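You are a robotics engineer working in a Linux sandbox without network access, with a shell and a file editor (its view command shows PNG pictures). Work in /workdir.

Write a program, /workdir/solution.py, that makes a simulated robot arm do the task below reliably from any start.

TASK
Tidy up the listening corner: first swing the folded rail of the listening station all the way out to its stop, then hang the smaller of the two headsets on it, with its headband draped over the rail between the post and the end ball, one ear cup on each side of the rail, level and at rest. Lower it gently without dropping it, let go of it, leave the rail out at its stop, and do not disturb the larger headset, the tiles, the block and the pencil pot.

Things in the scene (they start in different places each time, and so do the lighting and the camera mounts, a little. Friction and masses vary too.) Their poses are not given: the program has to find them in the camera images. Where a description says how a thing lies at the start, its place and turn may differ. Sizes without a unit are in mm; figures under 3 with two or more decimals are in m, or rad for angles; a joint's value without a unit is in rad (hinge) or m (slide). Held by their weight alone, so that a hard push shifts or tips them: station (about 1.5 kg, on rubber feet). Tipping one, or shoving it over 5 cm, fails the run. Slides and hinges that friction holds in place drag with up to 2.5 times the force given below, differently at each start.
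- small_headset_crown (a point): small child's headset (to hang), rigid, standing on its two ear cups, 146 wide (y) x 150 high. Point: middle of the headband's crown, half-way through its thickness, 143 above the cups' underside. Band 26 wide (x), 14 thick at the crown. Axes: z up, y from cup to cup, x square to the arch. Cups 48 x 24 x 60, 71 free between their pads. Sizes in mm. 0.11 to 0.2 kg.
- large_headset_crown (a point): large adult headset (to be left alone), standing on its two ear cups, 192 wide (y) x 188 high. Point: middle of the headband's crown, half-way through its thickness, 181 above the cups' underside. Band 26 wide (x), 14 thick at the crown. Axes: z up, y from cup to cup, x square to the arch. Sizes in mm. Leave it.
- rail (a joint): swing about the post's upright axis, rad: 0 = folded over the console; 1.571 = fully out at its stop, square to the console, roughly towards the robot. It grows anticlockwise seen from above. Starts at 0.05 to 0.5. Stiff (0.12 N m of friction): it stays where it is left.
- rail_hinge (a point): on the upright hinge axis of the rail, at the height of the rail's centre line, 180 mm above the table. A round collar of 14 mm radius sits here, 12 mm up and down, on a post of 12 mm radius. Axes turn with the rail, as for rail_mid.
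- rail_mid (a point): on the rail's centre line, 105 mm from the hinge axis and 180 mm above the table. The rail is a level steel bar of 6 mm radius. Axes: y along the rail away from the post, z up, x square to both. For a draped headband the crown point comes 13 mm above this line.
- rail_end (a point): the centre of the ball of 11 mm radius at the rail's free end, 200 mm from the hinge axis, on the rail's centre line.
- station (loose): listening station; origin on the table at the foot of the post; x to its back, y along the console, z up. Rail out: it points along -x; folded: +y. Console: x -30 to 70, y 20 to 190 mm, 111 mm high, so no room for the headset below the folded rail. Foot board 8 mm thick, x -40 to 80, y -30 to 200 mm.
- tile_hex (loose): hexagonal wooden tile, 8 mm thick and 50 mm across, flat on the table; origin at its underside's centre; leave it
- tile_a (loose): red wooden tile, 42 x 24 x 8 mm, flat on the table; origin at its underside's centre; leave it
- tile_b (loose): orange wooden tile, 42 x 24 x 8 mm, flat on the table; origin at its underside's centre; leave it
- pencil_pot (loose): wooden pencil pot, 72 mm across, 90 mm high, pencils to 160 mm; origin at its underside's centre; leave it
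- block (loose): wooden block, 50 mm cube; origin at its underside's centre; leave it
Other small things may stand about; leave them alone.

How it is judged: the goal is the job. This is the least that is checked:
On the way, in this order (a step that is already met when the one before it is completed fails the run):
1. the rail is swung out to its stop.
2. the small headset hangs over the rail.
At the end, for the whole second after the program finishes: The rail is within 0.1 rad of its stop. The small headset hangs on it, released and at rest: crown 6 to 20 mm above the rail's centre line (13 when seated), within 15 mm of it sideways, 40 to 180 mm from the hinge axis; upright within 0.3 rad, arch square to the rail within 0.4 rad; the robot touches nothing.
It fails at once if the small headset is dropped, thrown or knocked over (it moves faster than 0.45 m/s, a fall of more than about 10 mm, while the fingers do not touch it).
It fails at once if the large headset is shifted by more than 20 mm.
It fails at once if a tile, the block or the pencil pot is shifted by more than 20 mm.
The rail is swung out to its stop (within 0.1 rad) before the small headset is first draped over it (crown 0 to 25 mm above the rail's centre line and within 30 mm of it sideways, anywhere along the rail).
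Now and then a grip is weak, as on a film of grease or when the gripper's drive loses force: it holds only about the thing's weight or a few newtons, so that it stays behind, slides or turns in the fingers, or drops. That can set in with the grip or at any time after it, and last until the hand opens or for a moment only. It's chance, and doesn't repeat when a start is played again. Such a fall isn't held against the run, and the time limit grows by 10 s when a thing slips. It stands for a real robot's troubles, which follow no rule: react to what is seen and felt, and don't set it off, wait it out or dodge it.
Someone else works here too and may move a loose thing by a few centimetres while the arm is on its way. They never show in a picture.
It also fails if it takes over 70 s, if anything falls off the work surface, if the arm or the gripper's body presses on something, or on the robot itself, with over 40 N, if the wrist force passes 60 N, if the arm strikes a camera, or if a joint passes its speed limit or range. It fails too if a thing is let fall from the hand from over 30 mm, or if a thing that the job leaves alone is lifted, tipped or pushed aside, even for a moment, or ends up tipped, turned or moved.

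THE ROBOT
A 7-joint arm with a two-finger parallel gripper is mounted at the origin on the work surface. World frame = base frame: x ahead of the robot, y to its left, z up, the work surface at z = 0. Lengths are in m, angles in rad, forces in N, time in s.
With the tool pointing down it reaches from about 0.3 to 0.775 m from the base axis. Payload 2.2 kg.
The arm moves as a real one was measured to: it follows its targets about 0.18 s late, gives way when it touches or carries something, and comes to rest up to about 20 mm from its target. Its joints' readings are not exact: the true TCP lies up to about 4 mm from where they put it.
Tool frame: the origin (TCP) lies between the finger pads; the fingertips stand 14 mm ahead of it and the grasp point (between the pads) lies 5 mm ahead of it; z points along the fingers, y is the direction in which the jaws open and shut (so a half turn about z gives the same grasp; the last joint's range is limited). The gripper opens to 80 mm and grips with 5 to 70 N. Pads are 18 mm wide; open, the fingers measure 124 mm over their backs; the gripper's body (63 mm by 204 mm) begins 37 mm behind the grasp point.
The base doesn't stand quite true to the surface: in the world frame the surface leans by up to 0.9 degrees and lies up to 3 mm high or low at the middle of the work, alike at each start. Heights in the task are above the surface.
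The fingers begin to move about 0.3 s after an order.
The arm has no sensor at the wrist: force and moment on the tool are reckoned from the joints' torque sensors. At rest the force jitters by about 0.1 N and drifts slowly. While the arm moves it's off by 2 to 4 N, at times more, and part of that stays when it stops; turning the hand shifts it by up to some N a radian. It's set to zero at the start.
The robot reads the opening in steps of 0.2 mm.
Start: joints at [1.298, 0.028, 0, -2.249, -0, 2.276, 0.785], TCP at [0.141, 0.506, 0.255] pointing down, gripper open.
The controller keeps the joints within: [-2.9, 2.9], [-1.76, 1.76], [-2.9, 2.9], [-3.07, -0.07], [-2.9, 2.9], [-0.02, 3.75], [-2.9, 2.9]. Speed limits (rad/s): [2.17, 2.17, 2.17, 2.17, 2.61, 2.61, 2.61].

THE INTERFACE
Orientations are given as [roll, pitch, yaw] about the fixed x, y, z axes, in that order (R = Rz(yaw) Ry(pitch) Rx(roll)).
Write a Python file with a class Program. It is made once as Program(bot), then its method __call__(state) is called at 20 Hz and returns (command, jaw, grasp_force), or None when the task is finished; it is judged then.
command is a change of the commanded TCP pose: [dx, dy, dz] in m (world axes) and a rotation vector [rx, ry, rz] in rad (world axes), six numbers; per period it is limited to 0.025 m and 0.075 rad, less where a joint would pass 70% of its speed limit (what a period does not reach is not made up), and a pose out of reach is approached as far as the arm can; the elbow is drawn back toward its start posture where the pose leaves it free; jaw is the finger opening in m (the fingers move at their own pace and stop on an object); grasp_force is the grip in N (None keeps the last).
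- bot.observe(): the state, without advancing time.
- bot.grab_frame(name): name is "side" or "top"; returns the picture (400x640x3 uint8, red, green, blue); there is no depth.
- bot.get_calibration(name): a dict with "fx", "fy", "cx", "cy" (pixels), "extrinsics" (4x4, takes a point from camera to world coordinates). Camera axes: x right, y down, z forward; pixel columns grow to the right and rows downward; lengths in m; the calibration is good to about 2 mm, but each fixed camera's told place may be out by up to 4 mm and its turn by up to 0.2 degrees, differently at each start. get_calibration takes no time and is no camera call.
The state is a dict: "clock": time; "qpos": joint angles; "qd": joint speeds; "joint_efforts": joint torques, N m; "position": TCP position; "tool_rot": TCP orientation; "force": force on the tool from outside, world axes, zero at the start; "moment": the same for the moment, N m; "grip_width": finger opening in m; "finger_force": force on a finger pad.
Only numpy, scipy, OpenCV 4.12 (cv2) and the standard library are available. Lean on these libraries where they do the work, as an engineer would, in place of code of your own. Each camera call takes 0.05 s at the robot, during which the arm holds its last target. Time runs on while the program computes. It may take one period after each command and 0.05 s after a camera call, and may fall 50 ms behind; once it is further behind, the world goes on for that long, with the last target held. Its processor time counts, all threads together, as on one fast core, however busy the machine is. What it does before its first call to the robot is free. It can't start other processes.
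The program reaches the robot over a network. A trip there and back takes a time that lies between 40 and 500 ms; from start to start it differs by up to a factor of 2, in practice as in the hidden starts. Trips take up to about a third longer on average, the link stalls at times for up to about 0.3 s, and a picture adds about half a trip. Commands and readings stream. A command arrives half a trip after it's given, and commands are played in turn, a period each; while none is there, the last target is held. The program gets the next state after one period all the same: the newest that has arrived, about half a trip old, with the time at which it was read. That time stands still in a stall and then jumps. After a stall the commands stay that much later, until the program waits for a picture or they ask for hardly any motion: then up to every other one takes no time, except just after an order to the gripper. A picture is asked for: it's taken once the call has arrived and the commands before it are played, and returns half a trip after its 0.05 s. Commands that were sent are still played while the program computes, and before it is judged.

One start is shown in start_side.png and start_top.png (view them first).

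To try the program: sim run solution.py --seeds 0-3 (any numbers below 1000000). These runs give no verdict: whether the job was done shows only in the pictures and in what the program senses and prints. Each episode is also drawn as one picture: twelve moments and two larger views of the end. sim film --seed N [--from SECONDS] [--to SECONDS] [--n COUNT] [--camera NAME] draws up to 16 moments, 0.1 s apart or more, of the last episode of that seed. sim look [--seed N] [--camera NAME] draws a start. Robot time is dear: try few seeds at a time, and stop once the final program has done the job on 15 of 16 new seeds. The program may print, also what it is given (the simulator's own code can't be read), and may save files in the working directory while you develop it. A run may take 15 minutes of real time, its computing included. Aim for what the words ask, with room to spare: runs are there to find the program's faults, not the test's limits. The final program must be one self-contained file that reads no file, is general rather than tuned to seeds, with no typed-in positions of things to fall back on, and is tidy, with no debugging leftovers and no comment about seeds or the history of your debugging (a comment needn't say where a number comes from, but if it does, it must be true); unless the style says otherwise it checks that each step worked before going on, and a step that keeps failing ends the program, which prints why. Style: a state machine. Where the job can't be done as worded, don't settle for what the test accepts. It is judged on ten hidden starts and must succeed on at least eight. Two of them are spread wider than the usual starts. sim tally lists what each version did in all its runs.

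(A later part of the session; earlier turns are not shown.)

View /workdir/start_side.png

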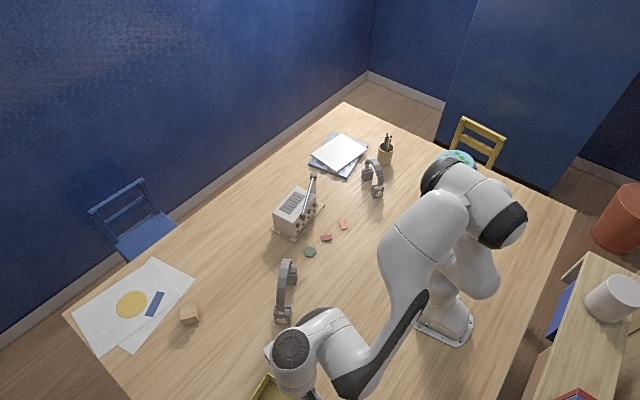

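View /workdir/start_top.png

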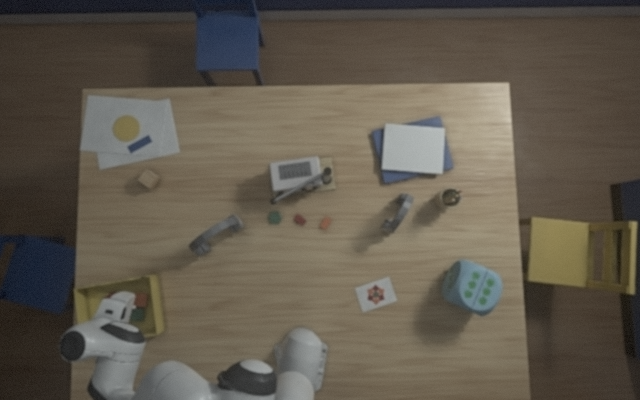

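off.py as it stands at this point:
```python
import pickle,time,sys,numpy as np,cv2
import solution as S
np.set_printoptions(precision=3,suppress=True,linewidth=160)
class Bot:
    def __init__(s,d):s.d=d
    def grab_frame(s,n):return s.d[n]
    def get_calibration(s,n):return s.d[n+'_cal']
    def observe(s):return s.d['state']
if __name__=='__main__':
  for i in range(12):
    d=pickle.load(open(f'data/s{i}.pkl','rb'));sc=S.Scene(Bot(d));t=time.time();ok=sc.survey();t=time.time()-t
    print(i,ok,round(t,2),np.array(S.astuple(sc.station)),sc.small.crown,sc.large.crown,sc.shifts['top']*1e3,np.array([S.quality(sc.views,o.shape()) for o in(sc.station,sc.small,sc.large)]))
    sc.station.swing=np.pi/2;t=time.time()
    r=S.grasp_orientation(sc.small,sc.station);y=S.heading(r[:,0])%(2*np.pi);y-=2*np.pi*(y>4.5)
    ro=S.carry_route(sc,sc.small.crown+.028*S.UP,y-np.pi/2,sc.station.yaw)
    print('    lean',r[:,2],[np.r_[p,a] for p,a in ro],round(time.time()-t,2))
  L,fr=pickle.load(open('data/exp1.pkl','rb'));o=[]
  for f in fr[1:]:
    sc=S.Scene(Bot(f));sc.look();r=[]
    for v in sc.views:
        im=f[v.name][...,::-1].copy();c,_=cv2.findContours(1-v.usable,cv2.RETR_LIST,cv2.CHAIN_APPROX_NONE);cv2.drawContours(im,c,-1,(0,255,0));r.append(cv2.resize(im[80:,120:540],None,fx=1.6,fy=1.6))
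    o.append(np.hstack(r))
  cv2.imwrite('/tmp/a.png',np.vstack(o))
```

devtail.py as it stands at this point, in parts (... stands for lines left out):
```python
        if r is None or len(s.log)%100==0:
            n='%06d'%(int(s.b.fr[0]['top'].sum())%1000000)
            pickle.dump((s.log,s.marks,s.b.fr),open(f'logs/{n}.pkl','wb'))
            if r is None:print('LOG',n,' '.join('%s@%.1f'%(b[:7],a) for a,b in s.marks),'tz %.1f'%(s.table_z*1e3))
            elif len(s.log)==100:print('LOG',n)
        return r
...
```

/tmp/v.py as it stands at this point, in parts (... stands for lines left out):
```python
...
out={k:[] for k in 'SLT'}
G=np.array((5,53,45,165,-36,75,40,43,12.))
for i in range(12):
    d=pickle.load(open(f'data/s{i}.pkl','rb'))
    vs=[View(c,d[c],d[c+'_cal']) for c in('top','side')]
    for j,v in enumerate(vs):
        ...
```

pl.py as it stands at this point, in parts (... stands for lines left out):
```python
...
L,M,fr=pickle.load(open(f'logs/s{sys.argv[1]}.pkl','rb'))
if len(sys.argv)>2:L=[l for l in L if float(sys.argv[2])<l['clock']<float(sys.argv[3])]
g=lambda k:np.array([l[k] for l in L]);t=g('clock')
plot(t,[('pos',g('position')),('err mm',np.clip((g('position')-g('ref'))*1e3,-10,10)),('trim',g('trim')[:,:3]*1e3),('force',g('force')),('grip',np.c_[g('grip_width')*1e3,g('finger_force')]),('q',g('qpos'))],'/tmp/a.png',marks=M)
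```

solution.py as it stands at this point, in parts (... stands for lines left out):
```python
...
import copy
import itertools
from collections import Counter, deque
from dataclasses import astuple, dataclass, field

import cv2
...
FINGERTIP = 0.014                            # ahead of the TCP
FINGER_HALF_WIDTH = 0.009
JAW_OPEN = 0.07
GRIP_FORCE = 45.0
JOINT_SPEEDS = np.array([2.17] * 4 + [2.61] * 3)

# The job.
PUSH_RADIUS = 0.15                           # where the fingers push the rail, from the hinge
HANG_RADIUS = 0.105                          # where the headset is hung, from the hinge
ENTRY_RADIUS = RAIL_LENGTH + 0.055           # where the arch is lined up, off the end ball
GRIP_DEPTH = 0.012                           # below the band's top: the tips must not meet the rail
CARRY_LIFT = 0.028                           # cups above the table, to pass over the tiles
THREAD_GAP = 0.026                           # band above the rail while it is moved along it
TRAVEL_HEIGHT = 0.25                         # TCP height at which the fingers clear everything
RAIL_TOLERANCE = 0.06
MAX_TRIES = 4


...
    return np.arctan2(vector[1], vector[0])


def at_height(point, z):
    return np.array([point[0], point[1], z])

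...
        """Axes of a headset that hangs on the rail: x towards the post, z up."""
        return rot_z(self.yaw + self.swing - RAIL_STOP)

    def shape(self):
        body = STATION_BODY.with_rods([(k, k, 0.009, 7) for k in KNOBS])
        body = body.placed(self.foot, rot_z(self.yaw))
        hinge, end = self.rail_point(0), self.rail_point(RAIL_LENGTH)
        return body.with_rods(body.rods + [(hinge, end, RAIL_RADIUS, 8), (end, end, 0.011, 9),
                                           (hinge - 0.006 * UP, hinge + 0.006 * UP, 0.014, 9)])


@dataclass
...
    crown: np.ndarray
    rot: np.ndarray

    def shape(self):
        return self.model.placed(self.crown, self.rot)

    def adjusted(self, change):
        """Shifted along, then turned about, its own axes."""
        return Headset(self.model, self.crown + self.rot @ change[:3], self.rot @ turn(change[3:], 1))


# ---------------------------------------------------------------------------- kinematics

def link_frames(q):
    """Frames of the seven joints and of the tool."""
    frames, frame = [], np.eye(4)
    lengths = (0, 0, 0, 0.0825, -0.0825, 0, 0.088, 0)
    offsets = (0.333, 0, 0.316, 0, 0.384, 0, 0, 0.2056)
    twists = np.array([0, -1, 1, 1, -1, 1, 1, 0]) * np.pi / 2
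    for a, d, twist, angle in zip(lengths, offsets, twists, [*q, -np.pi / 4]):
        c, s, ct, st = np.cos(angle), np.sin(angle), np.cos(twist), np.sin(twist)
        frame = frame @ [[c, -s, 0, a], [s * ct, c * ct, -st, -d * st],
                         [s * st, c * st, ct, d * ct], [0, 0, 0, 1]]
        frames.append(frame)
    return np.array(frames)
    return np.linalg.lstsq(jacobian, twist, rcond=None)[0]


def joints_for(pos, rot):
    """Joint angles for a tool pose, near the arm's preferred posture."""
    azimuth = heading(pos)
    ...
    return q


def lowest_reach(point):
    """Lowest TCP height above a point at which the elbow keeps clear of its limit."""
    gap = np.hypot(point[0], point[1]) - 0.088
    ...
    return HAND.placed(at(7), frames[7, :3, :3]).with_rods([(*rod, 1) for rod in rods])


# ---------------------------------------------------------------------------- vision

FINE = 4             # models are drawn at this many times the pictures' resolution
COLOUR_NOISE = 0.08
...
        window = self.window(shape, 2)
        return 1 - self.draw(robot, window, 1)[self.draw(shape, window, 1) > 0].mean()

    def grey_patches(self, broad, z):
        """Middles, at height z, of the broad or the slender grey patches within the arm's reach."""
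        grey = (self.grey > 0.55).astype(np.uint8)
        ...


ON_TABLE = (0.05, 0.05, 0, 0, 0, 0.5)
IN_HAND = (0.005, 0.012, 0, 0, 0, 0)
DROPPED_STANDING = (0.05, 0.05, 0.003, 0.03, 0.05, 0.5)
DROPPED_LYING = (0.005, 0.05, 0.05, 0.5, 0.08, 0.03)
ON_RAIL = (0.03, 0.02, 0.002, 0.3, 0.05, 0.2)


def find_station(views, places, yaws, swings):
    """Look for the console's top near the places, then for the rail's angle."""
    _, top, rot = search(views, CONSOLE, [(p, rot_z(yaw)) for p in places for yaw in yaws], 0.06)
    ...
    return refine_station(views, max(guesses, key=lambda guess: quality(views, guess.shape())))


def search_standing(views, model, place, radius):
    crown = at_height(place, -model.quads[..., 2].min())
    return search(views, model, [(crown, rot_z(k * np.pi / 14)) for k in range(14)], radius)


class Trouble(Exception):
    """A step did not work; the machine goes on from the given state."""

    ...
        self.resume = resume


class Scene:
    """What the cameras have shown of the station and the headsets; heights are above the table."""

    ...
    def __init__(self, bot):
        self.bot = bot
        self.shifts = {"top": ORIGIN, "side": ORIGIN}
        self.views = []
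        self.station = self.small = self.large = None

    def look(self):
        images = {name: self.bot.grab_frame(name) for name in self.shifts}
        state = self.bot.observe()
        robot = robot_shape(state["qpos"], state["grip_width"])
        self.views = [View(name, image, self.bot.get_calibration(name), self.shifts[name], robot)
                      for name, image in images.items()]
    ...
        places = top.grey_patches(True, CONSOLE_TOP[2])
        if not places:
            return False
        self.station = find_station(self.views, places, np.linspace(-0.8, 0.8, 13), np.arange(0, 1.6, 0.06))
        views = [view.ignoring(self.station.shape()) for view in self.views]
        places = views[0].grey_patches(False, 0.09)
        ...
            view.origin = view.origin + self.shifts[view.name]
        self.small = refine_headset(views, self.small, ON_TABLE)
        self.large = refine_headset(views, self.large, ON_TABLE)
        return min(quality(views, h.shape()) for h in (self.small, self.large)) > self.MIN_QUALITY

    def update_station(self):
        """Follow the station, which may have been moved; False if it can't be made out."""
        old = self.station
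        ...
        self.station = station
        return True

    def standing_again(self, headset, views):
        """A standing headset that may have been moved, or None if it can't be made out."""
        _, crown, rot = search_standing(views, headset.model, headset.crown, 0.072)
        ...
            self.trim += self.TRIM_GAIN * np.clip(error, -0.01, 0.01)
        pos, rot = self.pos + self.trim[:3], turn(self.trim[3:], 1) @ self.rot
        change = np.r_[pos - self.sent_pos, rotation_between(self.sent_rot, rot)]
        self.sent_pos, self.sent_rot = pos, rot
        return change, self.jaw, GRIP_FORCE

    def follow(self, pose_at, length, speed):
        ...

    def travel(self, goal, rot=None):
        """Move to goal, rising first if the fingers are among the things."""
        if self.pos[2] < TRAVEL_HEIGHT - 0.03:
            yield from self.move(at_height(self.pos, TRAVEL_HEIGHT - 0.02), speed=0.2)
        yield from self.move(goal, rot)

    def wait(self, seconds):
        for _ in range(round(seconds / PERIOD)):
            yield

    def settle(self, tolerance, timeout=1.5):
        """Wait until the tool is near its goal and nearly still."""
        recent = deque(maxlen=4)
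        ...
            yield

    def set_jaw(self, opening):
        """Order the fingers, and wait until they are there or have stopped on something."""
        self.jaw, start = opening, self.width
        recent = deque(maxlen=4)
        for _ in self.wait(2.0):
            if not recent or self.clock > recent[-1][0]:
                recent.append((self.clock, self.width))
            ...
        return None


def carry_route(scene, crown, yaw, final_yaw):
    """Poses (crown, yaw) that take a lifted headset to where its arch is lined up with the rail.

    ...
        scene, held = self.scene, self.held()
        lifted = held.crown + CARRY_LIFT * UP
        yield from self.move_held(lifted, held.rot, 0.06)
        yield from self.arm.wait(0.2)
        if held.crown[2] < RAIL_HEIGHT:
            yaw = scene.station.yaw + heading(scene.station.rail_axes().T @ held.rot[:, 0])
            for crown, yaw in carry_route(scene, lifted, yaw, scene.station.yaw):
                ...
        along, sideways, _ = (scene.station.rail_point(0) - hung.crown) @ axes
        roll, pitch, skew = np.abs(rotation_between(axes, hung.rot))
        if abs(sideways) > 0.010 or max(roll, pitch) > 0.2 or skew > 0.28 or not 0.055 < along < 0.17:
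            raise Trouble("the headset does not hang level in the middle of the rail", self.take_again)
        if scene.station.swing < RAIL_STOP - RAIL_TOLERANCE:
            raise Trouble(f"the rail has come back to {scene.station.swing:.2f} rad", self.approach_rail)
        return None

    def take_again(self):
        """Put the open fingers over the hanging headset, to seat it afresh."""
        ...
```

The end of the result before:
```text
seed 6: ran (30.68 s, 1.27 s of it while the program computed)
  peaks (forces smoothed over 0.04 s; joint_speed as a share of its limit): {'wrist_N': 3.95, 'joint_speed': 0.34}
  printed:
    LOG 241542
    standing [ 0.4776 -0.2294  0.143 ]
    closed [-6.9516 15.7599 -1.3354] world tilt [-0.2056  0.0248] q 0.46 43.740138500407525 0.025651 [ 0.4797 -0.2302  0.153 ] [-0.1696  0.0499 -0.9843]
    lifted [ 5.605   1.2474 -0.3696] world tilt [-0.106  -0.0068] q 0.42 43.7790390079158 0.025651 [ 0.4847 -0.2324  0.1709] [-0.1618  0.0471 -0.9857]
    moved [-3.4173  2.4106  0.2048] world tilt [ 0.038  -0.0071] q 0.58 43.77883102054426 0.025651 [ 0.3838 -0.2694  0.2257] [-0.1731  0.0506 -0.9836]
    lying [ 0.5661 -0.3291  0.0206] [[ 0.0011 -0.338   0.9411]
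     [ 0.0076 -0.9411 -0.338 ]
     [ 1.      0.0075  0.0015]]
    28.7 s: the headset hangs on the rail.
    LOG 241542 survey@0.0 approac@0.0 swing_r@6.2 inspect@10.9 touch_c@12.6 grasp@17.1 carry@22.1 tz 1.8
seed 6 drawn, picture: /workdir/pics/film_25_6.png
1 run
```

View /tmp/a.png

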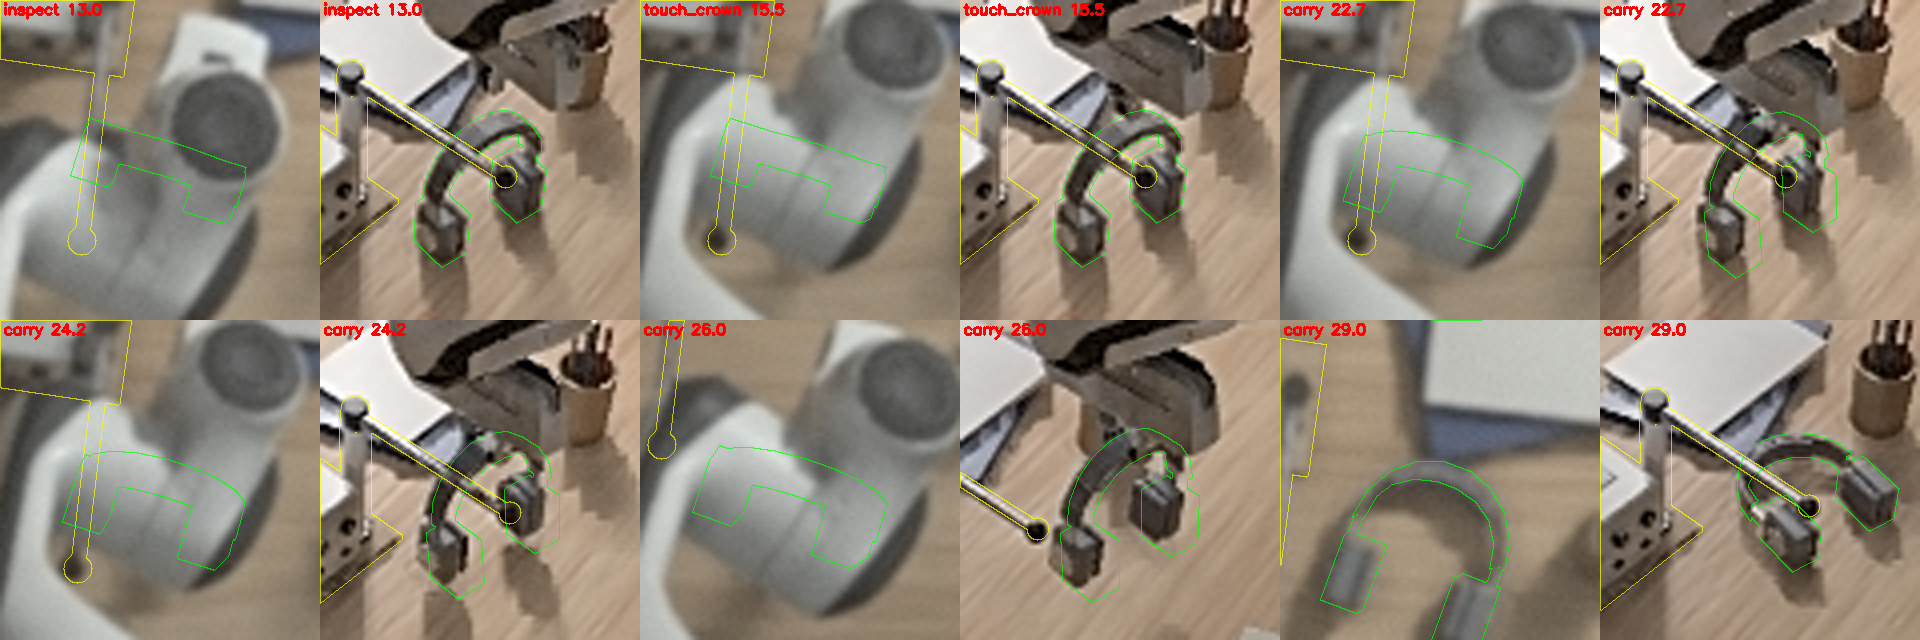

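```bash
cd /workdir; python3 - <<'E'
s=open('solution.py').read()
def rep(a,b,n=1):
    global s
    assert s.count(a)>=1,a
    s=s.replace(a,b)
def between(a,b,new):
    global s
    i=s.index(a);j=s.index(b,i) if b else len(s);s=s[:i]+new+s[j:]

rep("GRIP_FORCE = 45.0\n","GRIP_FORCE = 50.0\n")
rep("JOINT_SPEEDS = np.array([2.17] * 4 + [2.61] * 3)\n","""JOINT_SPEEDS = np.array([2.17] * 4 + [2.61] * 3)
SAFE_JOINTS = np.array([[-2.6, -1.5, -2.6, -2.88, -2.6, 0.3, -2.65], [2.6, 1.5, 2.6, -0.5, 2.6, 3.5, 2.65]])
""")
rep("TRAVEL_HEIGHT = 0.25  ","TRAVEL_HEIGHT = 0.24  ")
rep("RAIL_TOLERANCE = 0.06\n","""CUP_GRIP = np.array([0.009, 0.054, -0.108])  # where an ear cup is gripped, from the crown
CUP_LEAN = 0.6                               # of the hand on a cup, from the headset's x towards its z
RAIL_TOLERANCE = 0.06
""")
rep('''    def shape(self):
        body = STATION_BODY.with_rods([(k, k, 0.009, 7) for k in KNOBS])
        body = body.placed(self.foot, rot_z(self.yaw))
        hinge, end = self.rail_point(0), self.rail_point(RAIL_LENGTH)
        return body.with_rods(body.rods + [(hinge, end, RAIL_RADIUS, 8), (end, end, 0.011, 9),
                                           (hinge - 0.006 * UP, hinge + 0.006 * UP, 0.014, 9)])
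''','''    def rail_offsets(self, points):
        """Distances of points along the rail from the hinge, sideways from it and above it."""
        return (points - self.rail_point(0)) @ self.rail_axes() * [-1, 1, 1]

    def rail(self):
        hinge, end = self.rail_point(0), self.rail_point(RAIL_LENGTH)
        rods = [(hinge, end, RAIL_RADIUS, 8), (end, end, 0.011, 9),
                (hinge - 0.006 * UP, hinge + 0.006 * UP, 0.014, 9)]
        return Shape(np.zeros((0, 4, 3)), np.zeros(0), rods)

    def shape(self):
        body = STATION_BODY.with_rods([(k, k, 0.009, 7) for k in KNOBS])
        body = body.placed(self.foot, rot_z(self.yaw))
        return body.with_rods(body.rods + self.rail().rods)
''')
rep('''        return Headset(self.model, self.crown + self.rot @ change[:3], self.rot @ turn(change[3:], 1))
''','''        return Headset(self.model, self.crown + self.rot @ change[:3], self.rot @ turn(change[3:], 1))

    def seen_from(self, pos, rot):
        """The same headset, in the frame at pos and rot."""
        return Headset(self.model, (self.crown - pos) @ rot, rot.T @ self.rot)

    def carried_to(self, pos, rot):
        """The inverse of seen_from."""
        return Headset(self.model, pos + rot @ self.crown, rot @ self.rot)

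    def frame_for(self, crown, rot):
        """The pose of the frame that it is given in, which would put it at crown and rot."""
        frame = rot @ self.rot.T
        return crown - frame @ self.crown, frame
''')
between("def joints_for(","def lowest_reach",'''def joints_for(pos, rot, q=None):
    """Joint angles for a tool pose: near q, or else near the arm's preferred posture."""
    if q is None:
        azimuth = heading(pos)
        q = np.array([azimuth, 0, 0, -2.25, 0, 2.25, wrapped(azimuth - heading(rot[:, 0]) + np.pi / 4)])
    for _ in range(3):
        frames = link_frames(q)
        q = q + joint_change(frames, np.r_[pos - frames[7, :3, 3], rotation_between(frames[7, :3, :3], rot)])
    return q


''')
rep('''def at_height(''','''def wrapped(angle):
    return (angle + np.pi) % (2 * np.pi) - np.pi


def at_height(''')
rep('''# ---------------------------------------------------------------------------- vision
''','''def arm_clearance(q, opening, points):
    """Distance of the hand and the arm from the points, and of the wrist from the table."""
    tool = link_frames(q)[7]
    outside = np.abs((points - tool[:3, 3]) @ tool[:3, :3] + 0.068 * UP) - [0.032, 0.102, 0.036]
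    gaps = [np.linalg.norm(np.maximum(outside, 0), axis=1).min()]
    for start, end, radius, _ in robot_shape(q, opening).rods[5:]:
        axis = end - start
        nearest = start + np.clip((points - start) @ axis / (axis @ axis), 0, 1)[:, None] * axis
        gaps.append(np.linalg.norm(points - nearest, axis=1).min() - radius)
        if radius > 0.03:
            gaps.append(min(start[2], end[2]) - radius)
    return min(gaps)


# ---------------------------------------------------------------------------- vision
''')
rep('''    def grey_patches(''','''    def bare_wood(self):
        luma = self.colour[..., 0]
        even = np.abs(luma / cv2.GaussianBlur(luma, (0, 0), 5) - 1) < 0.11
        return even & (np.abs(self.grey) < 0.4) & (self.usable > 0)

    def grey_patches(''')
rep("IN_HAND = (0.005, 0.012, 0, 0, 0, 0)\n","IN_HAND = (0.005, 0.012, 0.001, 0, 0.03, 0)\nTURNED_IN_HAND = (0.005, 0.012, 0.002, 0.2, 0.05, 0)\n")
between("def find_station(","def search_standing",'''def find_rail(views, station):
    guesses = [replace(station, swing=swing) for swing in np.linspace(0, RAIL_STOP, 23)]
    return refine_station(views, max(guesses, key=lambda guess: quality(views, guess.shape())))


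def find_station(views, places, yaws):
    """Look for the console's top near the places, then for the rail."""
    _, top, rot = search(views, CONSOLE, [(p, rot_z(yaw)) for p in places for yaw in yaws], 0.06)
    x, y, _ = top - rot @ CONSOLE_TOP
    return find_rail(views, Station(x, y, heading(rot[:, 0]), 0.0))


''')
rep("astuple, dataclass, field","astuple, dataclass, field, replace")
rep("np.linspace(-0.8, 0.8, 13), np.arange(0, 1.6, 0.06))","np.linspace(-0.8, 0.8, 13))")
between("class Trouble(","class Scene","")
between("    def update_station(","    def standing_again",'''    def update_station(self, seek_rail=False):
        """Follow the station, which may have been moved; False if it can't be made out."""
        old = self.station
        station = (find_rail if seek_rail else refine_station)(self.views, old)
        if quality(self.views, station.shape()) < 0.55:
            top = old.foot + rot_z(old.yaw) @ CONSOLE_TOP
            again = find_station(self.views, [top], old.yaw + np.linspace(-0.3, 0.3, 7))
            station = max(station, again, key=lambda s: quality(self.views, s.shape()))
        if quality(self.views, station.shape()) < self.MIN_QUALITY:
            return False
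        self.station = station
        return True

    def obstacles(self):
        return np.vstack([self.station.shape().cloud(10), self.large.shape().cloud(4)])

    def free_room(self, points):
        """About how far points on the table are from anything that the survey saw there."""
        u, v = np.moveaxis(np.rint(self.views[0].project(points)).astype(int), -1, 0)
        rows, columns = self.room_map.shape
        return self.room_map[v.clip(0, rows - 1), u.clip(0, columns - 1)]

''')
rep("        self.station = self.small = self.large = None\n","        self.station = self.small = self.large = self.room_map = None\n")
rep('''        return min(quality(views, h.shape()) for h in''','''
        headset = cv2.dilate(top.draw(self.small.shape(), top.whole, 1), disc(11)) > 0
        pixels = cv2.distanceTransform((top.bare_wood() | headset).astype(np.uint8), cv2.DIST_L2, 3)
        self.room_map = pixels * top.origin[2] / top.focal[0]
        return min(quality(views, h.shape()) for h in''')
rep('''        if self.pos[2] < TRAVEL_HEIGHT - 0.03:
            yield from self.move(at_height(self.pos, TRAVEL_HEIGHT - 0.02), speed=0.2)
''','''        if self.pos[2] < TRAVEL_HEIGHT - 0.005:
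            yield from self.move(at_height(self.pos, TRAVEL_HEIGHT), speed=0.2)
''')
between("def carry_route(",None,'''# ---------------------------------------------------------------------------- planning

def carry_route(scene, crown, yaw):
    """Poses (crown, yaw) that take a lifted headset to where its arch spans the rail.

    The route stays low and threads the arch over the end ball if there is room, and otherwise goes over the top.
    """
    station = scene.station
    outward, across = -station.rail_axes()[:, 0], station.rail_axes()[:, 1]
    side = across * np.sign(station.rail_offsets(crown)[1])
    obstacles = cKDTree(scene.obstacles())
    outline = np.vstack([SMALL.cloud(2), lattice((-0.1, -0.05, 0.05, 0.1), (-0.03, 0.03), [0.04])])

    def clearance(route):
        points = [outline @ rot_z(a + s * (b - a)).T + p + s * (q - p)
                  for (p, a), (q, b) in itertools.pairwise(route) for s in np.linspace(0.1, 1, 10)]
        return min(0.03, obstacles.query(np.vstack(points), distance_upper_bound=0.03)[0].min())

    def reachable(point, z):
        return at_height(point, max(z, lowest_reach(point)))

    start, routes = (crown, yaw), []
    threaded = RAIL_HEIGHT + SEATED + THREAD_GAP
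    entry = reachable(station.rail_point(ENTRY_RADIUS), threaded)
    over = at_height(station.rail_point(LOOK_RADIUS), threaded)
    if entry[2] < 0.3:
        gate = reachable(entry + 0.11 * side, crown[2])
        onward = (gate - crown) * min(1.0, 0.05 / np.linalg.norm(gate - crown))
        for clear_off in (onward, 0.07 * outward, 0.07 * side, 0.14 * outward):
            routes.append([start, (reachable(crown + clear_off, crown[2]), yaw)]
                          + [(point, station.yaw) for point in (gate, entry, over)])
    high = RAIL_HEIGHT + SMALL_CROWN + 0.035
    for radius, aside in itertools.product((LOOK_RADIUS, HANG_RADIUS), (0.0, 0.04, 0.08)):
        clear, above = crown + aside * side, station.rail_point(radius)
        routes.append([start, (clear, yaw), (at_height(clear, high), yaw),
                       (at_height(above, high), station.yaw), (at_height(above, threaded), station.yaw)])
    enough = min(0.021, clearance([start, start]) - 0.003)
    return max(routes, key=lambda route: min(enough, clearance(route)))[1:]


def crown_grasp(headset, station):
    """Tool orientation with the jaws across the band, and whether the rail leaves room for it.

    The hand leans a little if its body would otherwise meet the rail.
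    """
    yaws = heading(headset.rot[:, 1]) + np.pi * np.arange(-2, 3)
    yaws = yaws[np.abs(yaws - heading(headset.crown) - np.pi / 4) < 2.4]
    upright = tool_down(min(yaws, key=lambda yaw: abs(yaw - station.yaw - np.pi / 2)))
    tcp = headset.crown + CROWN_TO_TCP * UP
    rail_top = np.linspace(station.rail_point(0), station.rail_point(RAIL_LENGTH + 0.011), 30) + 0.012 * UP
    for lean in (0, 0.1, -0.1, 0.18, -0.18):
        rot = upright @ turn([1, 0, 0], lean)
        x, y, z = np.abs((rail_top - tcp) @ rot).T
        under_fingers, under_body = (x < 0.032) & (y < 0.072), (x < 0.05) & (y < 0.12)
        if not under_fingers.any() and np.all(z[under_body] < 0.029):
            return rot, True
    return upright, False


def try_path(scene, q, poses, load=None):
    """The joints at the end of a path of tool poses, or None if it nears a joint's limit or an obstacle."""
    points = scene.obstacles()
    tree = None if load is None else cKDTree(points)
    for (start, facing), (goal, rot) in itertools.pairwise(poses):
        spin = rotation_between(facing, rot)
        count = int(max(np.linalg.norm(spin) / 0.3, np.linalg.norm(goal - start) / 0.05)) + 1
        for s in np.arange(1, count + 1) / count:
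            pose = start + s * (goal - start), turn(spin, s) @ facing
            q = joints_for(*pose, q)
            if np.any(q < SAFE_JOINTS[0]) or np.any(q > SAFE_JOINTS[1]) or arm_clearance(q, JAW_OPEN, points) < 0.016:
                return None
            if load and tree.query(load.carried_to(*pose).shape().corners())[0].min() < 0.008:
                return None
    return q


def standing_places(scene):
    """Poses (crown, rot) with bare table for the headset and for the hand on its +x side."""
    crowns = lattice(np.arange(0.28, 0.62, 0.03), np.arange(-0.42, 0.43, 0.03), [SMALL_CROWN])
    along, sideways, _ = scene.station.rail_offsets(crowns).T
    reach = np.hypot(crowns[:, 0], crowns[:, 1])
    crowns = crowns[(reach > 0.38) & (reach < 0.62) & (np.hypot(sideways, np.maximum(along - RAIL_LENGTH, 0)) > 0.14)
                    & (np.linalg.norm(crowns - scene.large.crown, axis=1) > 0.22)]
    footprint = lattice(np.linspace(-0.025, 0.1, 6), np.linspace(-0.08, 0.08, 7), [-SMALL_CROWN])
    places = []
    for rot in map(rot_z, np.arange(12) * np.pi / 6):
        room = scene.free_room(crowns[:, None] + footprint @ rot.T).min(1)
        places += [(crown, rot) for crown in crowns[room > 0.018]]
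    return places


def plan_standing_up(scene):
    """Tool poses for taking the headset by an ear cup and standing it in a free place, or None.

    Returns the way in, and the way from there to just above the place.
    """
    places, options = standing_places(scene), []
    lean = turn([0, 1, 0], -np.pi / 2 - CUP_LEAN)
    for face, cup, flip in itertools.product((0, np.pi), (-1, 1), (0, np.pi)):
        headset = Headset(SMALL, scene.small.crown, scene.small.rot @ rot_z(face))
        rot = headset.rot @ lean @ rot_z(flip)
        if rot[2, 2] > -0.4:
            continue
        pos = headset.crown + headset.rot @ (CUP_GRIP * [1, cup, 1]) - 0.005 * rot[:, 2]
        before = pos - 0.06 * rot[:, 2]
        way_in = [(at_height(before - 0.04 * rot[:, 2], TRAVEL_HEIGHT), rot), (before, rot), (pos, rot)]
        level = tool_down(scene.station.yaw + np.pi / 2)
        q = try_path(scene, joints_for(way_in[0][0], level), [(way_in[0][0], level)] + way_in)
        if q is None:
            continue
        load = headset.seen_from(pos, rot)
        for place in places:
            goal, facing = load.frame_for(*place)
            spin = np.arccos(np.clip((np.trace(rot.T @ facing) - 1) / 2, -1, 1))
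            if spin < 2.4:
                options.append((np.linalg.norm(goal - pos) + 0.15 * spin, way_in, q, load, goal, facing))
    options.sort(key=lambda option: option[0])
    for _, way_in, q, load, goal, facing in options[:20] + options[20:400:12]:
        pos, rot = way_in[-1]
        lift = 0.015 if load.carried_to(pos, rot).rot[2, 2] > 0.7 else 0.06
        way_on = [(pos + lift * UP, rot), (goal + lift * UP, facing), (goal + 0.014 * UP, facing)]
        if try_path(scene, q, way_on + [(goal, facing), (goal - 0.07 * facing[:, 2], facing)]) is not None \\
                and try_path(scene, q, way_on, load) is not None:
            return way_in, way_on
    return None


# ---------------------------------------------------------------------------- state machine

class Trouble(Exception):
    """A step did not work; the machine goes on from the given state."""

    def __init__(self, reason, resume):
        super().__init__(reason)
        self.resume = resume


class Program:
    """Each state is a generator that yields once a period and returns the next state (None: job done).

    survey > approach_rail > swing_rail > inspect > touch_crown > grasp > carry > line_up > lower > release > verify
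    After trouble: back_off, recover, take_by_cup > stand_up, take_again.
    """

    def __init__(self, bot):
        self.scene = Scene(bot)
        self.arm = None
        self.machine = self.run()
        self.table_z = 0.0       # the table's height as the arm reads it
        self.crown_z = None      # the crown's height as the arm reads it
        self.grip = None         # the headset in the tool frame, while it is held
        self.way_on = None       # the path that stands it up, while it is held by a cup

    def __call__(self, state):
        self.arm = self.arm or Arm(state)
        self.arm.read(state)
        return self.arm.command() if next(self.machine, "finished") is None else None

    def run(self):
        state, failures = self.survey, Counter()
        while state:
            try:
                state = yield from self.watched(state())
            except Trouble as trouble:
                name = state.__name__
                failures[name] += 1
                print(f"{self.arm.clock:.1f} s, {name}: {trouble}.")
                if failures[name] >= MAX_TRIES:
                    print(f"Giving up: {name} has failed {MAX_TRIES} times.")
                    return
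                state = trouble.resume
        print(f"{self.arm.clock:.1f} s: the rail is out and the small headset hangs on it.")

    def watched(self, steps):
        """Run a state, and break it off if the headset leaves the fingers or the hand runs into something."""
        forces = deque([self.arm.force], 20)
        while True:
            try:
                next(steps)
            except StopIteration as end:
                return end.value
            yield
            forces.append(self.arm.force)
            if self.grip and self.arm.width < BAND_WIDTH - 0.008:
                self.forget_grip()
                raise Trouble("the headset slipped out of the fingers", self.recover)
            if np.linalg.norm(forces[-1] - forces[0]) > 20:
                raise Trouble("the hand ran into something", self.back_off)

    # Helpers of the states.

    def look_from(self, place, rot, *shapes, both_cameras=False):
        goal = self.scene.viewpoint(at_height(place, TRAVEL_HEIGHT), rot, shapes, both_cameras)
        yield from self.arm.travel(goal, rot)
        yield from self.arm.settle(0.02)
        self.scene.look()

    def jaws_along_rail(self):
        return tool_down(self.scene.station.yaw + np.pi / 2)

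    def held(self):
        return self.grip.carried_to(self.arm.tcp - self.table_z * UP, self.arm.tcp_rot)

    def note_grip(self, headset):
        self.grip = headset.seen_from(self.arm.tcp - self.table_z * UP, self.arm.tcp_rot)

    def forget_grip(self):
        self.scene.small, self.grip, self.way_on = self.held(), None, None

    def move_held(self, crown, rot, speed):
        yield from self.arm.move(*self.grip.frame_for(crown + self.table_z * UP, rot), speed)

    def set_down(self, crown_height, speed):
        """Lower the held headset until it is felt to rest on something; False if it does not."""
        below = self.arm.tcp + (crown_height - 0.01 - self.held().crown[2]) * UP
        return (yield from self.arm.feel(-UP, below, speed)) is not None

    def let_go(self, opening):
        yield from self.arm.wait(0.2)
        self.forget_grip()
        yield from self.arm.set_jaw(opening)

    def grip_is_weak(self):
        return self.arm.state["finger_force"] < 0.5 * GRIP_FORCE

    # The job.

    def survey(self):
        yield
        if not self.scene.survey():
            raise Trouble("the station and the two headsets were not all found", self.survey)
        return self.approach_rail

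    def approach_rail(self):
        """Put the shut fingers down just behind the rail."""
        arm, scene = self.arm, self.scene

        def behind_rail():
            return scene.station.rail_point(PUSH_RADIUS, scene.station.swing - 0.038 / PUSH_RADIUS)

        arm.jaw = 0.0
        yield from self.look_from(behind_rail(), self.jaws_along_rail(), scene.station.shape())
        if not scene.update_station():
            raise Trouble("the station was lost from sight", self.recover)
        yield from arm.move(at_height(behind_rail(), TRAVEL_HEIGHT - 0.01))
        yield from arm.move(behind_rail() + (FINGERTIP - 0.010) * UP, speed=0.09)
        yield from arm.settle(0.005)
        return self.swing_rail

    def swing_rail(self):
        """Push the rail round, and feel for the stop."""
        arm, station = self.arm, self.scene.station
        start = wrapped(heading(arm.pos - station.foot) - station.yaw - np.pi / 2)
        near_stop = max(start, RAIL_STOP - (RAIL_RADIUS + FINGER_HALF_WIDTH + 0.015) / PUSH_RADIUS)
        height, rot = arm.pos[2], arm.rot

        def arc(s):
            return at_height(station.rail_point(PUSH_RADIUS, start + s * (near_stop - start)), height), rot

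        yield from arm.follow(arc, PUSH_RADIUS * (near_stop - start), 0.085)
        onward = -rot_z(station.yaw)[:, 1]
        yield from arm.feel(onward, station.rail_point(PUSH_RADIUS, RAIL_STOP), 0.018)
        yield from arm.move(arm.pos - 0.015 * onward, speed=0.08)
        station.swing = RAIL_STOP
        return self.verify if self.scene.small.crown[2] > RAIL_HEIGHT else self.inspect

    def inspect(self):
        """From near the small headset, check the rail and see where the headsets stand now."""
        arm, scene = self.arm, self.scene
        arm.jaw = 0.0
        yield from self.look_from(scene.small.crown, crown_grasp(scene.small, scene.station)[0],
                                  scene.small.shape(), scene.station.shape(), scene.station.rail())
        if not scene.update_station(seek_rail=True):
            raise Trouble("the station was lost from sight", self.recover)
        if scene.station.swing < RAIL_STOP - RAIL_TOLERANCE:
            raise Trouble(f"the rail is only at {scene.station.swing:.2f} rad", self.approach_rail)
        small = scene.standing_again(scene.small, scene.views_of_headset())
        if small is None:
            raise Trouble("the small headset is not standing where it was", self.recover)
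        scene.small = small
        views = [view.ignoring(scene.station.shape(), small.shape()) for view in scene.views]
        scene.large = scene.standing_again(scene.large, views) or scene.large
        return self.touch_crown

    def touch_crown(self):
        """Find the crown's height with the shut fingers, after a last look from just above it."""
        arm, scene = self.arm, self.scene
        rot, has_room = crown_grasp(scene.small, scene.station)
        if not has_room:
            raise Trouble("the rail is in the way of the hand", self.take_by_cup)
        touching = scene.small.crown + (BAND_THICKNESS / 2 + FINGERTIP) * UP
        yield from arm.move(at_height(touching, TRAVEL_HEIGHT - 0.01), rot)
        yield from arm.move(touching + 0.016 * UP, speed=0.12)
        yield from arm.settle(0.005)
        scene.look()
        now = scene.standing_again(scene.small, scene.views_of_headset())
        if now and np.linalg.norm(now.crown - scene.small.crown) > 0.01:
            scene.small = now
            raise Trouble("the small headset has been moved", self.inspect)
        contact = yield from arm.feel(-UP, touching - 0.012 * UP, 0.016)
        if contact is None:
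            raise Trouble("the crown was not felt", self.recover)
        self.crown_z = contact[2] - FINGERTIP - BAND_THICKNESS / 2
        self.table_z = self.crown_z - scene.small.crown[2]
        yield from arm.move(arm.pos + 0.008 * UP, speed=0.05)
        return self.grasp

    def grasp(self):
        """Take the band across its width, at the crown."""
        arm, small = self.arm, self.scene.small
        yield from arm.wait(0.1)
        yield from arm.set_jaw(JAW_OPEN)
        yield from arm.move(at_height(small.crown, self.crown_z) - CROWN_TO_TCP * arm.rot[:, 2], speed=0.04)
        yield from arm.settle(np.array([0.004, 0.004, 0.001]), 1.8)
        yield from arm.set_jaw(0.0)
        if abs(arm.width - BAND_WIDTH) > 0.005:
            yield from arm.set_jaw(JAW_OPEN)
            raise Trouble("the fingers did not close on the band", self.recover)
        if self.grip_is_weak():
            raise Trouble("the grip is weak", self.grasp)
        # The jaws have centred the band and turned it square to themselves.
        self.note_grip(Headset(SMALL, at_height(small.crown, self.crown_z - self.table_z),
                               rot_z(heading(arm.tcp_rot[:, 0]) - np.pi / 2)))
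        self.grip.crown[1] = 0.0
        return self.carry

    def carry(self):
        """Lift the headset, and bring its arch over the rail."""
        station, held = self.scene.station, self.held()
        lifted = held.crown + CARRY_LIFT * UP
        yield from self.move_held(lifted, held.rot, 0.06)
        yield from self.arm.wait(0.2)
        along, sideways, above = station.rail_offsets(held.crown)
        if above > 0 and abs(sideways) < 0.03 and along < RAIL_LENGTH:
            return self.line_up
        if self.grip_is_weak() and held.crown[2] < SMALL_CROWN + 0.015:
            yield from self.move_held(held.crown, held.rot, 0.05)
            yield from self.let_go(JAW_OPEN)
            raise Trouble("the grip is weak, so the headset has been put back", self.inspect)
        yaw = station.yaw + wrapped(heading(held.rot[:, 0]) - station.yaw)
        for crown, yaw in carry_route(self.scene, lifted, yaw):
            yield from self.move_held(crown, rot_z(yaw), 0.2)
        return self.line_up

    def line_up(self):
        """See the held headset and the rail in the same pictures, and centre the crown over the rail."""
        arm, scene = self.arm, self.scene
        yield from arm.settle(0.01)
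        scene.look()
        arm.read(scene.state)
        if not scene.update_station():
            raise Trouble("the station was lost from sight", self.line_up)
        views = scene.views_of_headset()
        square, turned = (refine_headset(views, self.held(), spread) for spread in (IN_HAND, TURNED_IN_HAND))
        seen = turned if quality(views, turned.shape()) > quality(views, square.shape()) + 0.08 else square
        if quality(views, seen.shape()) > scene.MIN_QUALITY:
            self.note_grip(seen)
        axes, hang = scene.station.rail_axes(), scene.station.rail_point(HANG_RADIUS)
        yield from self.move_held(hang + (SEATED + 0.019) * UP, axes, 0.08)
        yield from arm.settle(np.array([0.006, 0.003, 0.004]))
        return self.lower

    def lower(self):
        if not (yield from self.set_down(RAIL_HEIGHT + SEATED, 0.01)):
            raise Trouble("the rail was not felt under the band", self.carry)
        return self.release

    def release(self):
        yield from self.let_go(0.056)
        yield from self.arm.move(self.arm.pos + 0.04 * UP, speed=0.1)
        return self.verify

    def verify(self):
        """Stand clear, and check that the headset hangs level and still on a rail that is out."""
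        arm, scene = self.arm, self.scene
        yield from self.look_from(arm.pos, self.jaws_along_rail(), scene.small.shape(), both_cameras=True)
        if not scene.update_station():
            raise Trouble("the station was lost from sight", self.recover)
        station = scene.station
        first = scene.hanging_near(station.rail_offsets(scene.small.crown)[0])
        if quality(scene.views_of_headset(), first.shape()) < scene.MIN_QUALITY:
            raise Trouble("the headset is not on the rail", self.recover)
        cups = deque(maxlen=3)
        for count in itertools.count():
            hung = refine_headset(scene.views_of_headset(), first, ON_RAIL)
            cups.append(hung.crown - 0.11 * hung.rot[:, 2])
            if len(cups) == cups.maxlen and np.ptp(cups, axis=0).max() < 0.001:
                break
            if count == 8:
                raise Trouble("the headset is still swaying", self.verify)
            yield from arm.wait(0.05 + 0.15 * (count % 2))     # uneven, so as not to keep time with a sway
            scene.look()
        scene.small = hung
        along, sideways, _ = station.rail_offsets(hung.crown)
        roll, pitch, skew = np.abs(rotation_between(np.eye(3), station.rail_axes().T @ hung.rot))
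        if abs(sideways) > 0.009 or max(roll, pitch) > 0.15 or skew > 0.25 or not 0.06 < along < 0.165:
            raise Trouble("the headset does not hang level in the middle of the rail", self.take_again)
        if station.swing < RAIL_STOP - RAIL_TOLERANCE:
            raise Trouble(f"the rail has come back to {station.swing:.2f} rad", self.approach_rail)
        return None

    # After trouble.

    def back_off(self):
        """After a bump: rise a little, then go on with what is in the hand or look afresh."""
        arm = self.arm
        arm.pos = arm.tcp
        yield from arm.move(arm.pos + 0.02 * UP, speed=0.08)
        if self.grip:
            return self.stand_up if self.way_on else self.carry
        return self.recover

    def recover(self):
        """Stand clear and find the small headset, wherever it has ended up."""
        arm, scene = self.arm, self.scene
        place = at_height(scene.small.crown, 0.0)
        yield from self.look_from(arm.pos, self.jaws_along_rail(), SURROUNDINGS.placed(place, np.eye(3)),
                                  both_cameras=True)
        if not scene.update_station():
            raise Trouble("the station was not found", self.recover)
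        small, rest = scene.find_dropped(place)
        if small is None:
            raise Trouble("the small headset was not found", self.recover)
        scene.small = small
        print(f"{arm.clock:.1f} s, recover: the headset is {rest}.")
        return {"hanging": self.verify, "standing": self.inspect, "lying": self.take_by_cup}[rest]

    def take_again(self):
        """Put the open fingers over the hanging headset, to seat it afresh."""
        arm, scene = self.arm, self.scene
        arm.jaw = JAW_OPEN
        self.crown_z = RAIL_HEIGHT + SEATED + self.table_z
        rot = tool_down(heading(scene.small.rot[:, 1]))
        yield from arm.travel(at_height(scene.small.crown, TRAVEL_HEIGHT), rot)
        yield from arm.settle(0.005)
        return self.grasp

    def take_by_cup(self):
        """Grip an ear cup of a headset that has fallen over or stands too near the rail."""
        arm, scene = self.arm, self.scene
        plan = plan_standing_up(scene)
        if plan is None:
            raise Trouble("there is no safe way to take the headset where it is", self.recover)
        (above, before, (pos, rot)), way_on = plan
        arm.jaw = JAW_OPEN
        yield from arm.travel(*above)
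        yield from arm.move(*before, speed=0.2)
        yield from arm.settle(0.006)
        yield from arm.move(pos + self.table_z * UP, rot, speed=0.08)
        yield from arm.settle(0.003)
        yield from arm.set_jaw(0.0)
        if not 0.02 < arm.width < 0.044:
            yield from arm.set_jaw(JAW_OPEN)
            yield from arm.move(*before, speed=0.1)
            raise Trouble("the fingers did not close on the ear cup", self.recover)
        self.note_grip(scene.small)
        self.way_on = way_on
        return self.stand_up

    def stand_up(self):
        arm = self.arm
        for (pos, rot), speed in zip(self.way_on, (0.1, 0.2, 0.1)):
            yield from arm.move(pos + self.table_z * UP, rot, speed)
        yield from arm.settle(0.005)
        if not (yield from self.set_down(SMALL_CROWN, 0.016)):
            raise Trouble("the table was not felt under the cups", self.back_off)
        yield from self.let_go(JAW_OPEN)
        yield from arm.move(arm.pos - 0.07 * arm.rot[:, 2], speed=0.12)
        return self.inspect
''')
rep("CARRY_LIFT = ","CROWN_TO_TCP = BAND_THICKNESS / 2 - GRIP_DEPTH + FINGERTIP\nCARRY_LIFT = ")
rep("GRIP_DEPTH = ","LOOK_RADIUS = 0.14                           # where it is looked at first, clear of the console\nGRIP_DEPTH = ")
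rep("# where the arch is lined up, off the end ball","# where the arch starts along the rail, off the end ball")
rep('''        state = self.bot.observe()
        robot = robot_shape(state["qpos"], state["grip_width"])''','''        self.state = self.bot.observe()
        robot = robot_shape(self.state["qpos"], self.state["grip_width"])''')
rep("        self.views = []\n","        self.views, self.state = [], None\n")
# trimming pauses while the fingers work
rep('''        """Order the fingers, and wait until they are there or have stopped on something."""
        self.jaw, start = opening, self.width
        recent = deque(maxlen=4)
        for _ in self.wait(2.0):''','''        """Order the fingers, and hold still until they are there or have stopped on something."""
        self.jaw, start = opening, self.width
        recent = deque(maxlen=4)
        for _ in self.hold_still(2.0):''')
rep('''    def settle(''','''    def hold_still(self, seconds):
        """Wait without trimming, which would push against whatever is being touched."""
        for _ in self.wait(seconds):
            self.trimming = False
            yield

    def settle(''')
rep("        self.sent_pos, self.sent_rot = pos, rot\n","        self.sent_pos, self.sent_rot, self.trimming = pos, rot, True\n")
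rep("""        yield from self.arm.wait(0.2)
        self.forget_grip()""","""        yield from self.arm.hold_still(0.2)
        self.forget_grip()""")
open('solution.py','w').write(s)
s=open('devtail.py').read()
s=s.replace("take_again ","take_again take_by_cup ").replace(" set_down'","'")
s=s.replace("            if r is None:print('LOG'","            if r is None:print('END',(s.scene.station.rail_offsets(s.scene.small.crown)*1e3).round(1),rotation_between(s.scene.station.rail_axes(),s.scene.small.rot).round(2),'swing %.3f'%s.scene.station.swing,'minff %.0f'%min([l['finger_force'] for l in s.log if l['name'] in('carry','line_up','lower')]+[99]))\n            if r is None:print('LOG'")
open('devtail.py','w').write(s)
E
cat > /tmp/v.py <<'E'
import sys;sys.path.insert(0,'/workdir')
from off import *
rng=np.random.default_rng(0);ims=[]
for i in range(12):
    d=pickle.load(open(f'data/s{i}.pkl','rb'));sc=S.Scene(Bot(d));assert sc.survey();sc.station.swing=np.pi/2
    if i<6:ims.append(np.hstack([d['top'][100:320,130:500,::-1],np.repeat(np.clip(sc.room_map[100:320,130:500,None]*4000,0,255),3,2).astype(np.uint8)]))
    h=sc.small;rot,ok=S.crown_grasp(h,sc.station);y=sc.station.yaw+S.wrapped(S.heading(rot[:,0])-np.pi/2-sc.station.yaw)
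    ro=S.carry_route(sc,h.crown+.028*S.UP,y);res='';T=[]
    for k in range(10):
        p,a=ro[k%3];p=p+rng.normal(0,.02,3)
        if k<7:
            R=S.rot_z(a+np.pi*rng.integers(2)+rng.normal(0,.3))@S.turn([0,1,0],-np.pi/2);sc.small=S.Headset(S.SMALL,S.at_height(p,.023)+.15*R[:,2],R)
        else: sc.small=S.Headset(S.SMALL,S.at_height(sc.station.rail_point(.26-.03*(k-7)),.143),sc.station.rail_axes())
        t=time.time();r=S.plan_standing_up(sc);T.append(time.time()-t);res+='Y' if r else '.'
    print(i,ok,rot[2,2].round(3),len(ro),[round(float(p[2]),2) for p,a in ro],len(S.standing_places(sc)),res,np.round(T,1))
cv2.imwrite('/tmp/a.png',np.vstack([np.hstack(ims[i:i+2]) for i in(0,2,4)]))
E
OMP_NUM_THREADS=1 python3 /tmp/v.py
```

View /tmp/a.png

```text
0 True -1.0 4 [0.17, 0.17, 0.22, 0.22] 301 YY.YY.Y... [0.1 0.1 0.  0.1 0.1 0.  0.1 0.1 0.1 0.1]
1 True -1.0 4 [0.17, 0.17, 0.22, 0.22] 203 YY.Y..Y... [0.1 0.1 0.  0.1 0.1 0.1 0.1 0.1 0.1 0.1]
2 True -1.0 4 [0.17, 0.17, 0.22, 0.22] 47 Y..YY..... [0.1 0.1 0.1 0.2 0.1 0.  0.  0.1 0.1 0.1]
3 True -1.0 4 [0.17, 0.17, 0.22, 0.22] 421 YY.YY.Y... [0.1 0.2 0.1 0.2 0.2 0.  0.1 0.1 0.1 0.1]
4 True -1.0 4 [0.17, 0.17, 0.22, 0.22] 468 YY.YY.Y... [0.2 0.1 0.1 0.2 0.1 0.  0.1 0.1 0.1 0.1]
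5 True -1.0 4 [0.17, 0.17, 0.22, 0.22] 198 Y..YY..... [0.1 0.  0.  0.2 0.1 0.1 0.1 0.1 0.1 0.1]
6 True -1.0 4 [0.17, 0.17, 0.22, 0.22] 40 ...YY..... [0.  0.  0.1 0.1 0.1 0.  0.  0.1 0.1 0.1]
7 True -1.0 4 [0.17, 0.3, 0.27, 0.22] 57 YY.YY.Y... [0.1 0.1 0.  0.1 0.2 0.  0.2 0.1 0.1 0.1]
8 True -1.0 4 [0.17, 0.17, 0.22, 0.22] 284 Y..Y..Y... [0.2 0.  0.1 0.1 0.  0.1 0.3 0.1 0.1 0.1]
9 True -1.0 4 [0.17, 0.24, 0.27, 0.22] 101 Y..YY.Y... [0.1 0.1 0.  0.1 0.1 0.1 0.1 0.1 0.1 0.1]
10 True -1.0 4 [0.17, 0.17, 0.22, 0.22] 406 ...YY.Y... [0.  0.1 0.1 0.3 0.2 0.  0.1 0.1 0.1 0.1]
11 True -1.0 4 [0.17, 0.17, 0.22, 0.22] 455 Y..YY.Y... [0.2 0.  0.1 0.2 0.1 0.1 0.2 0.1 0.1 0.1]
```

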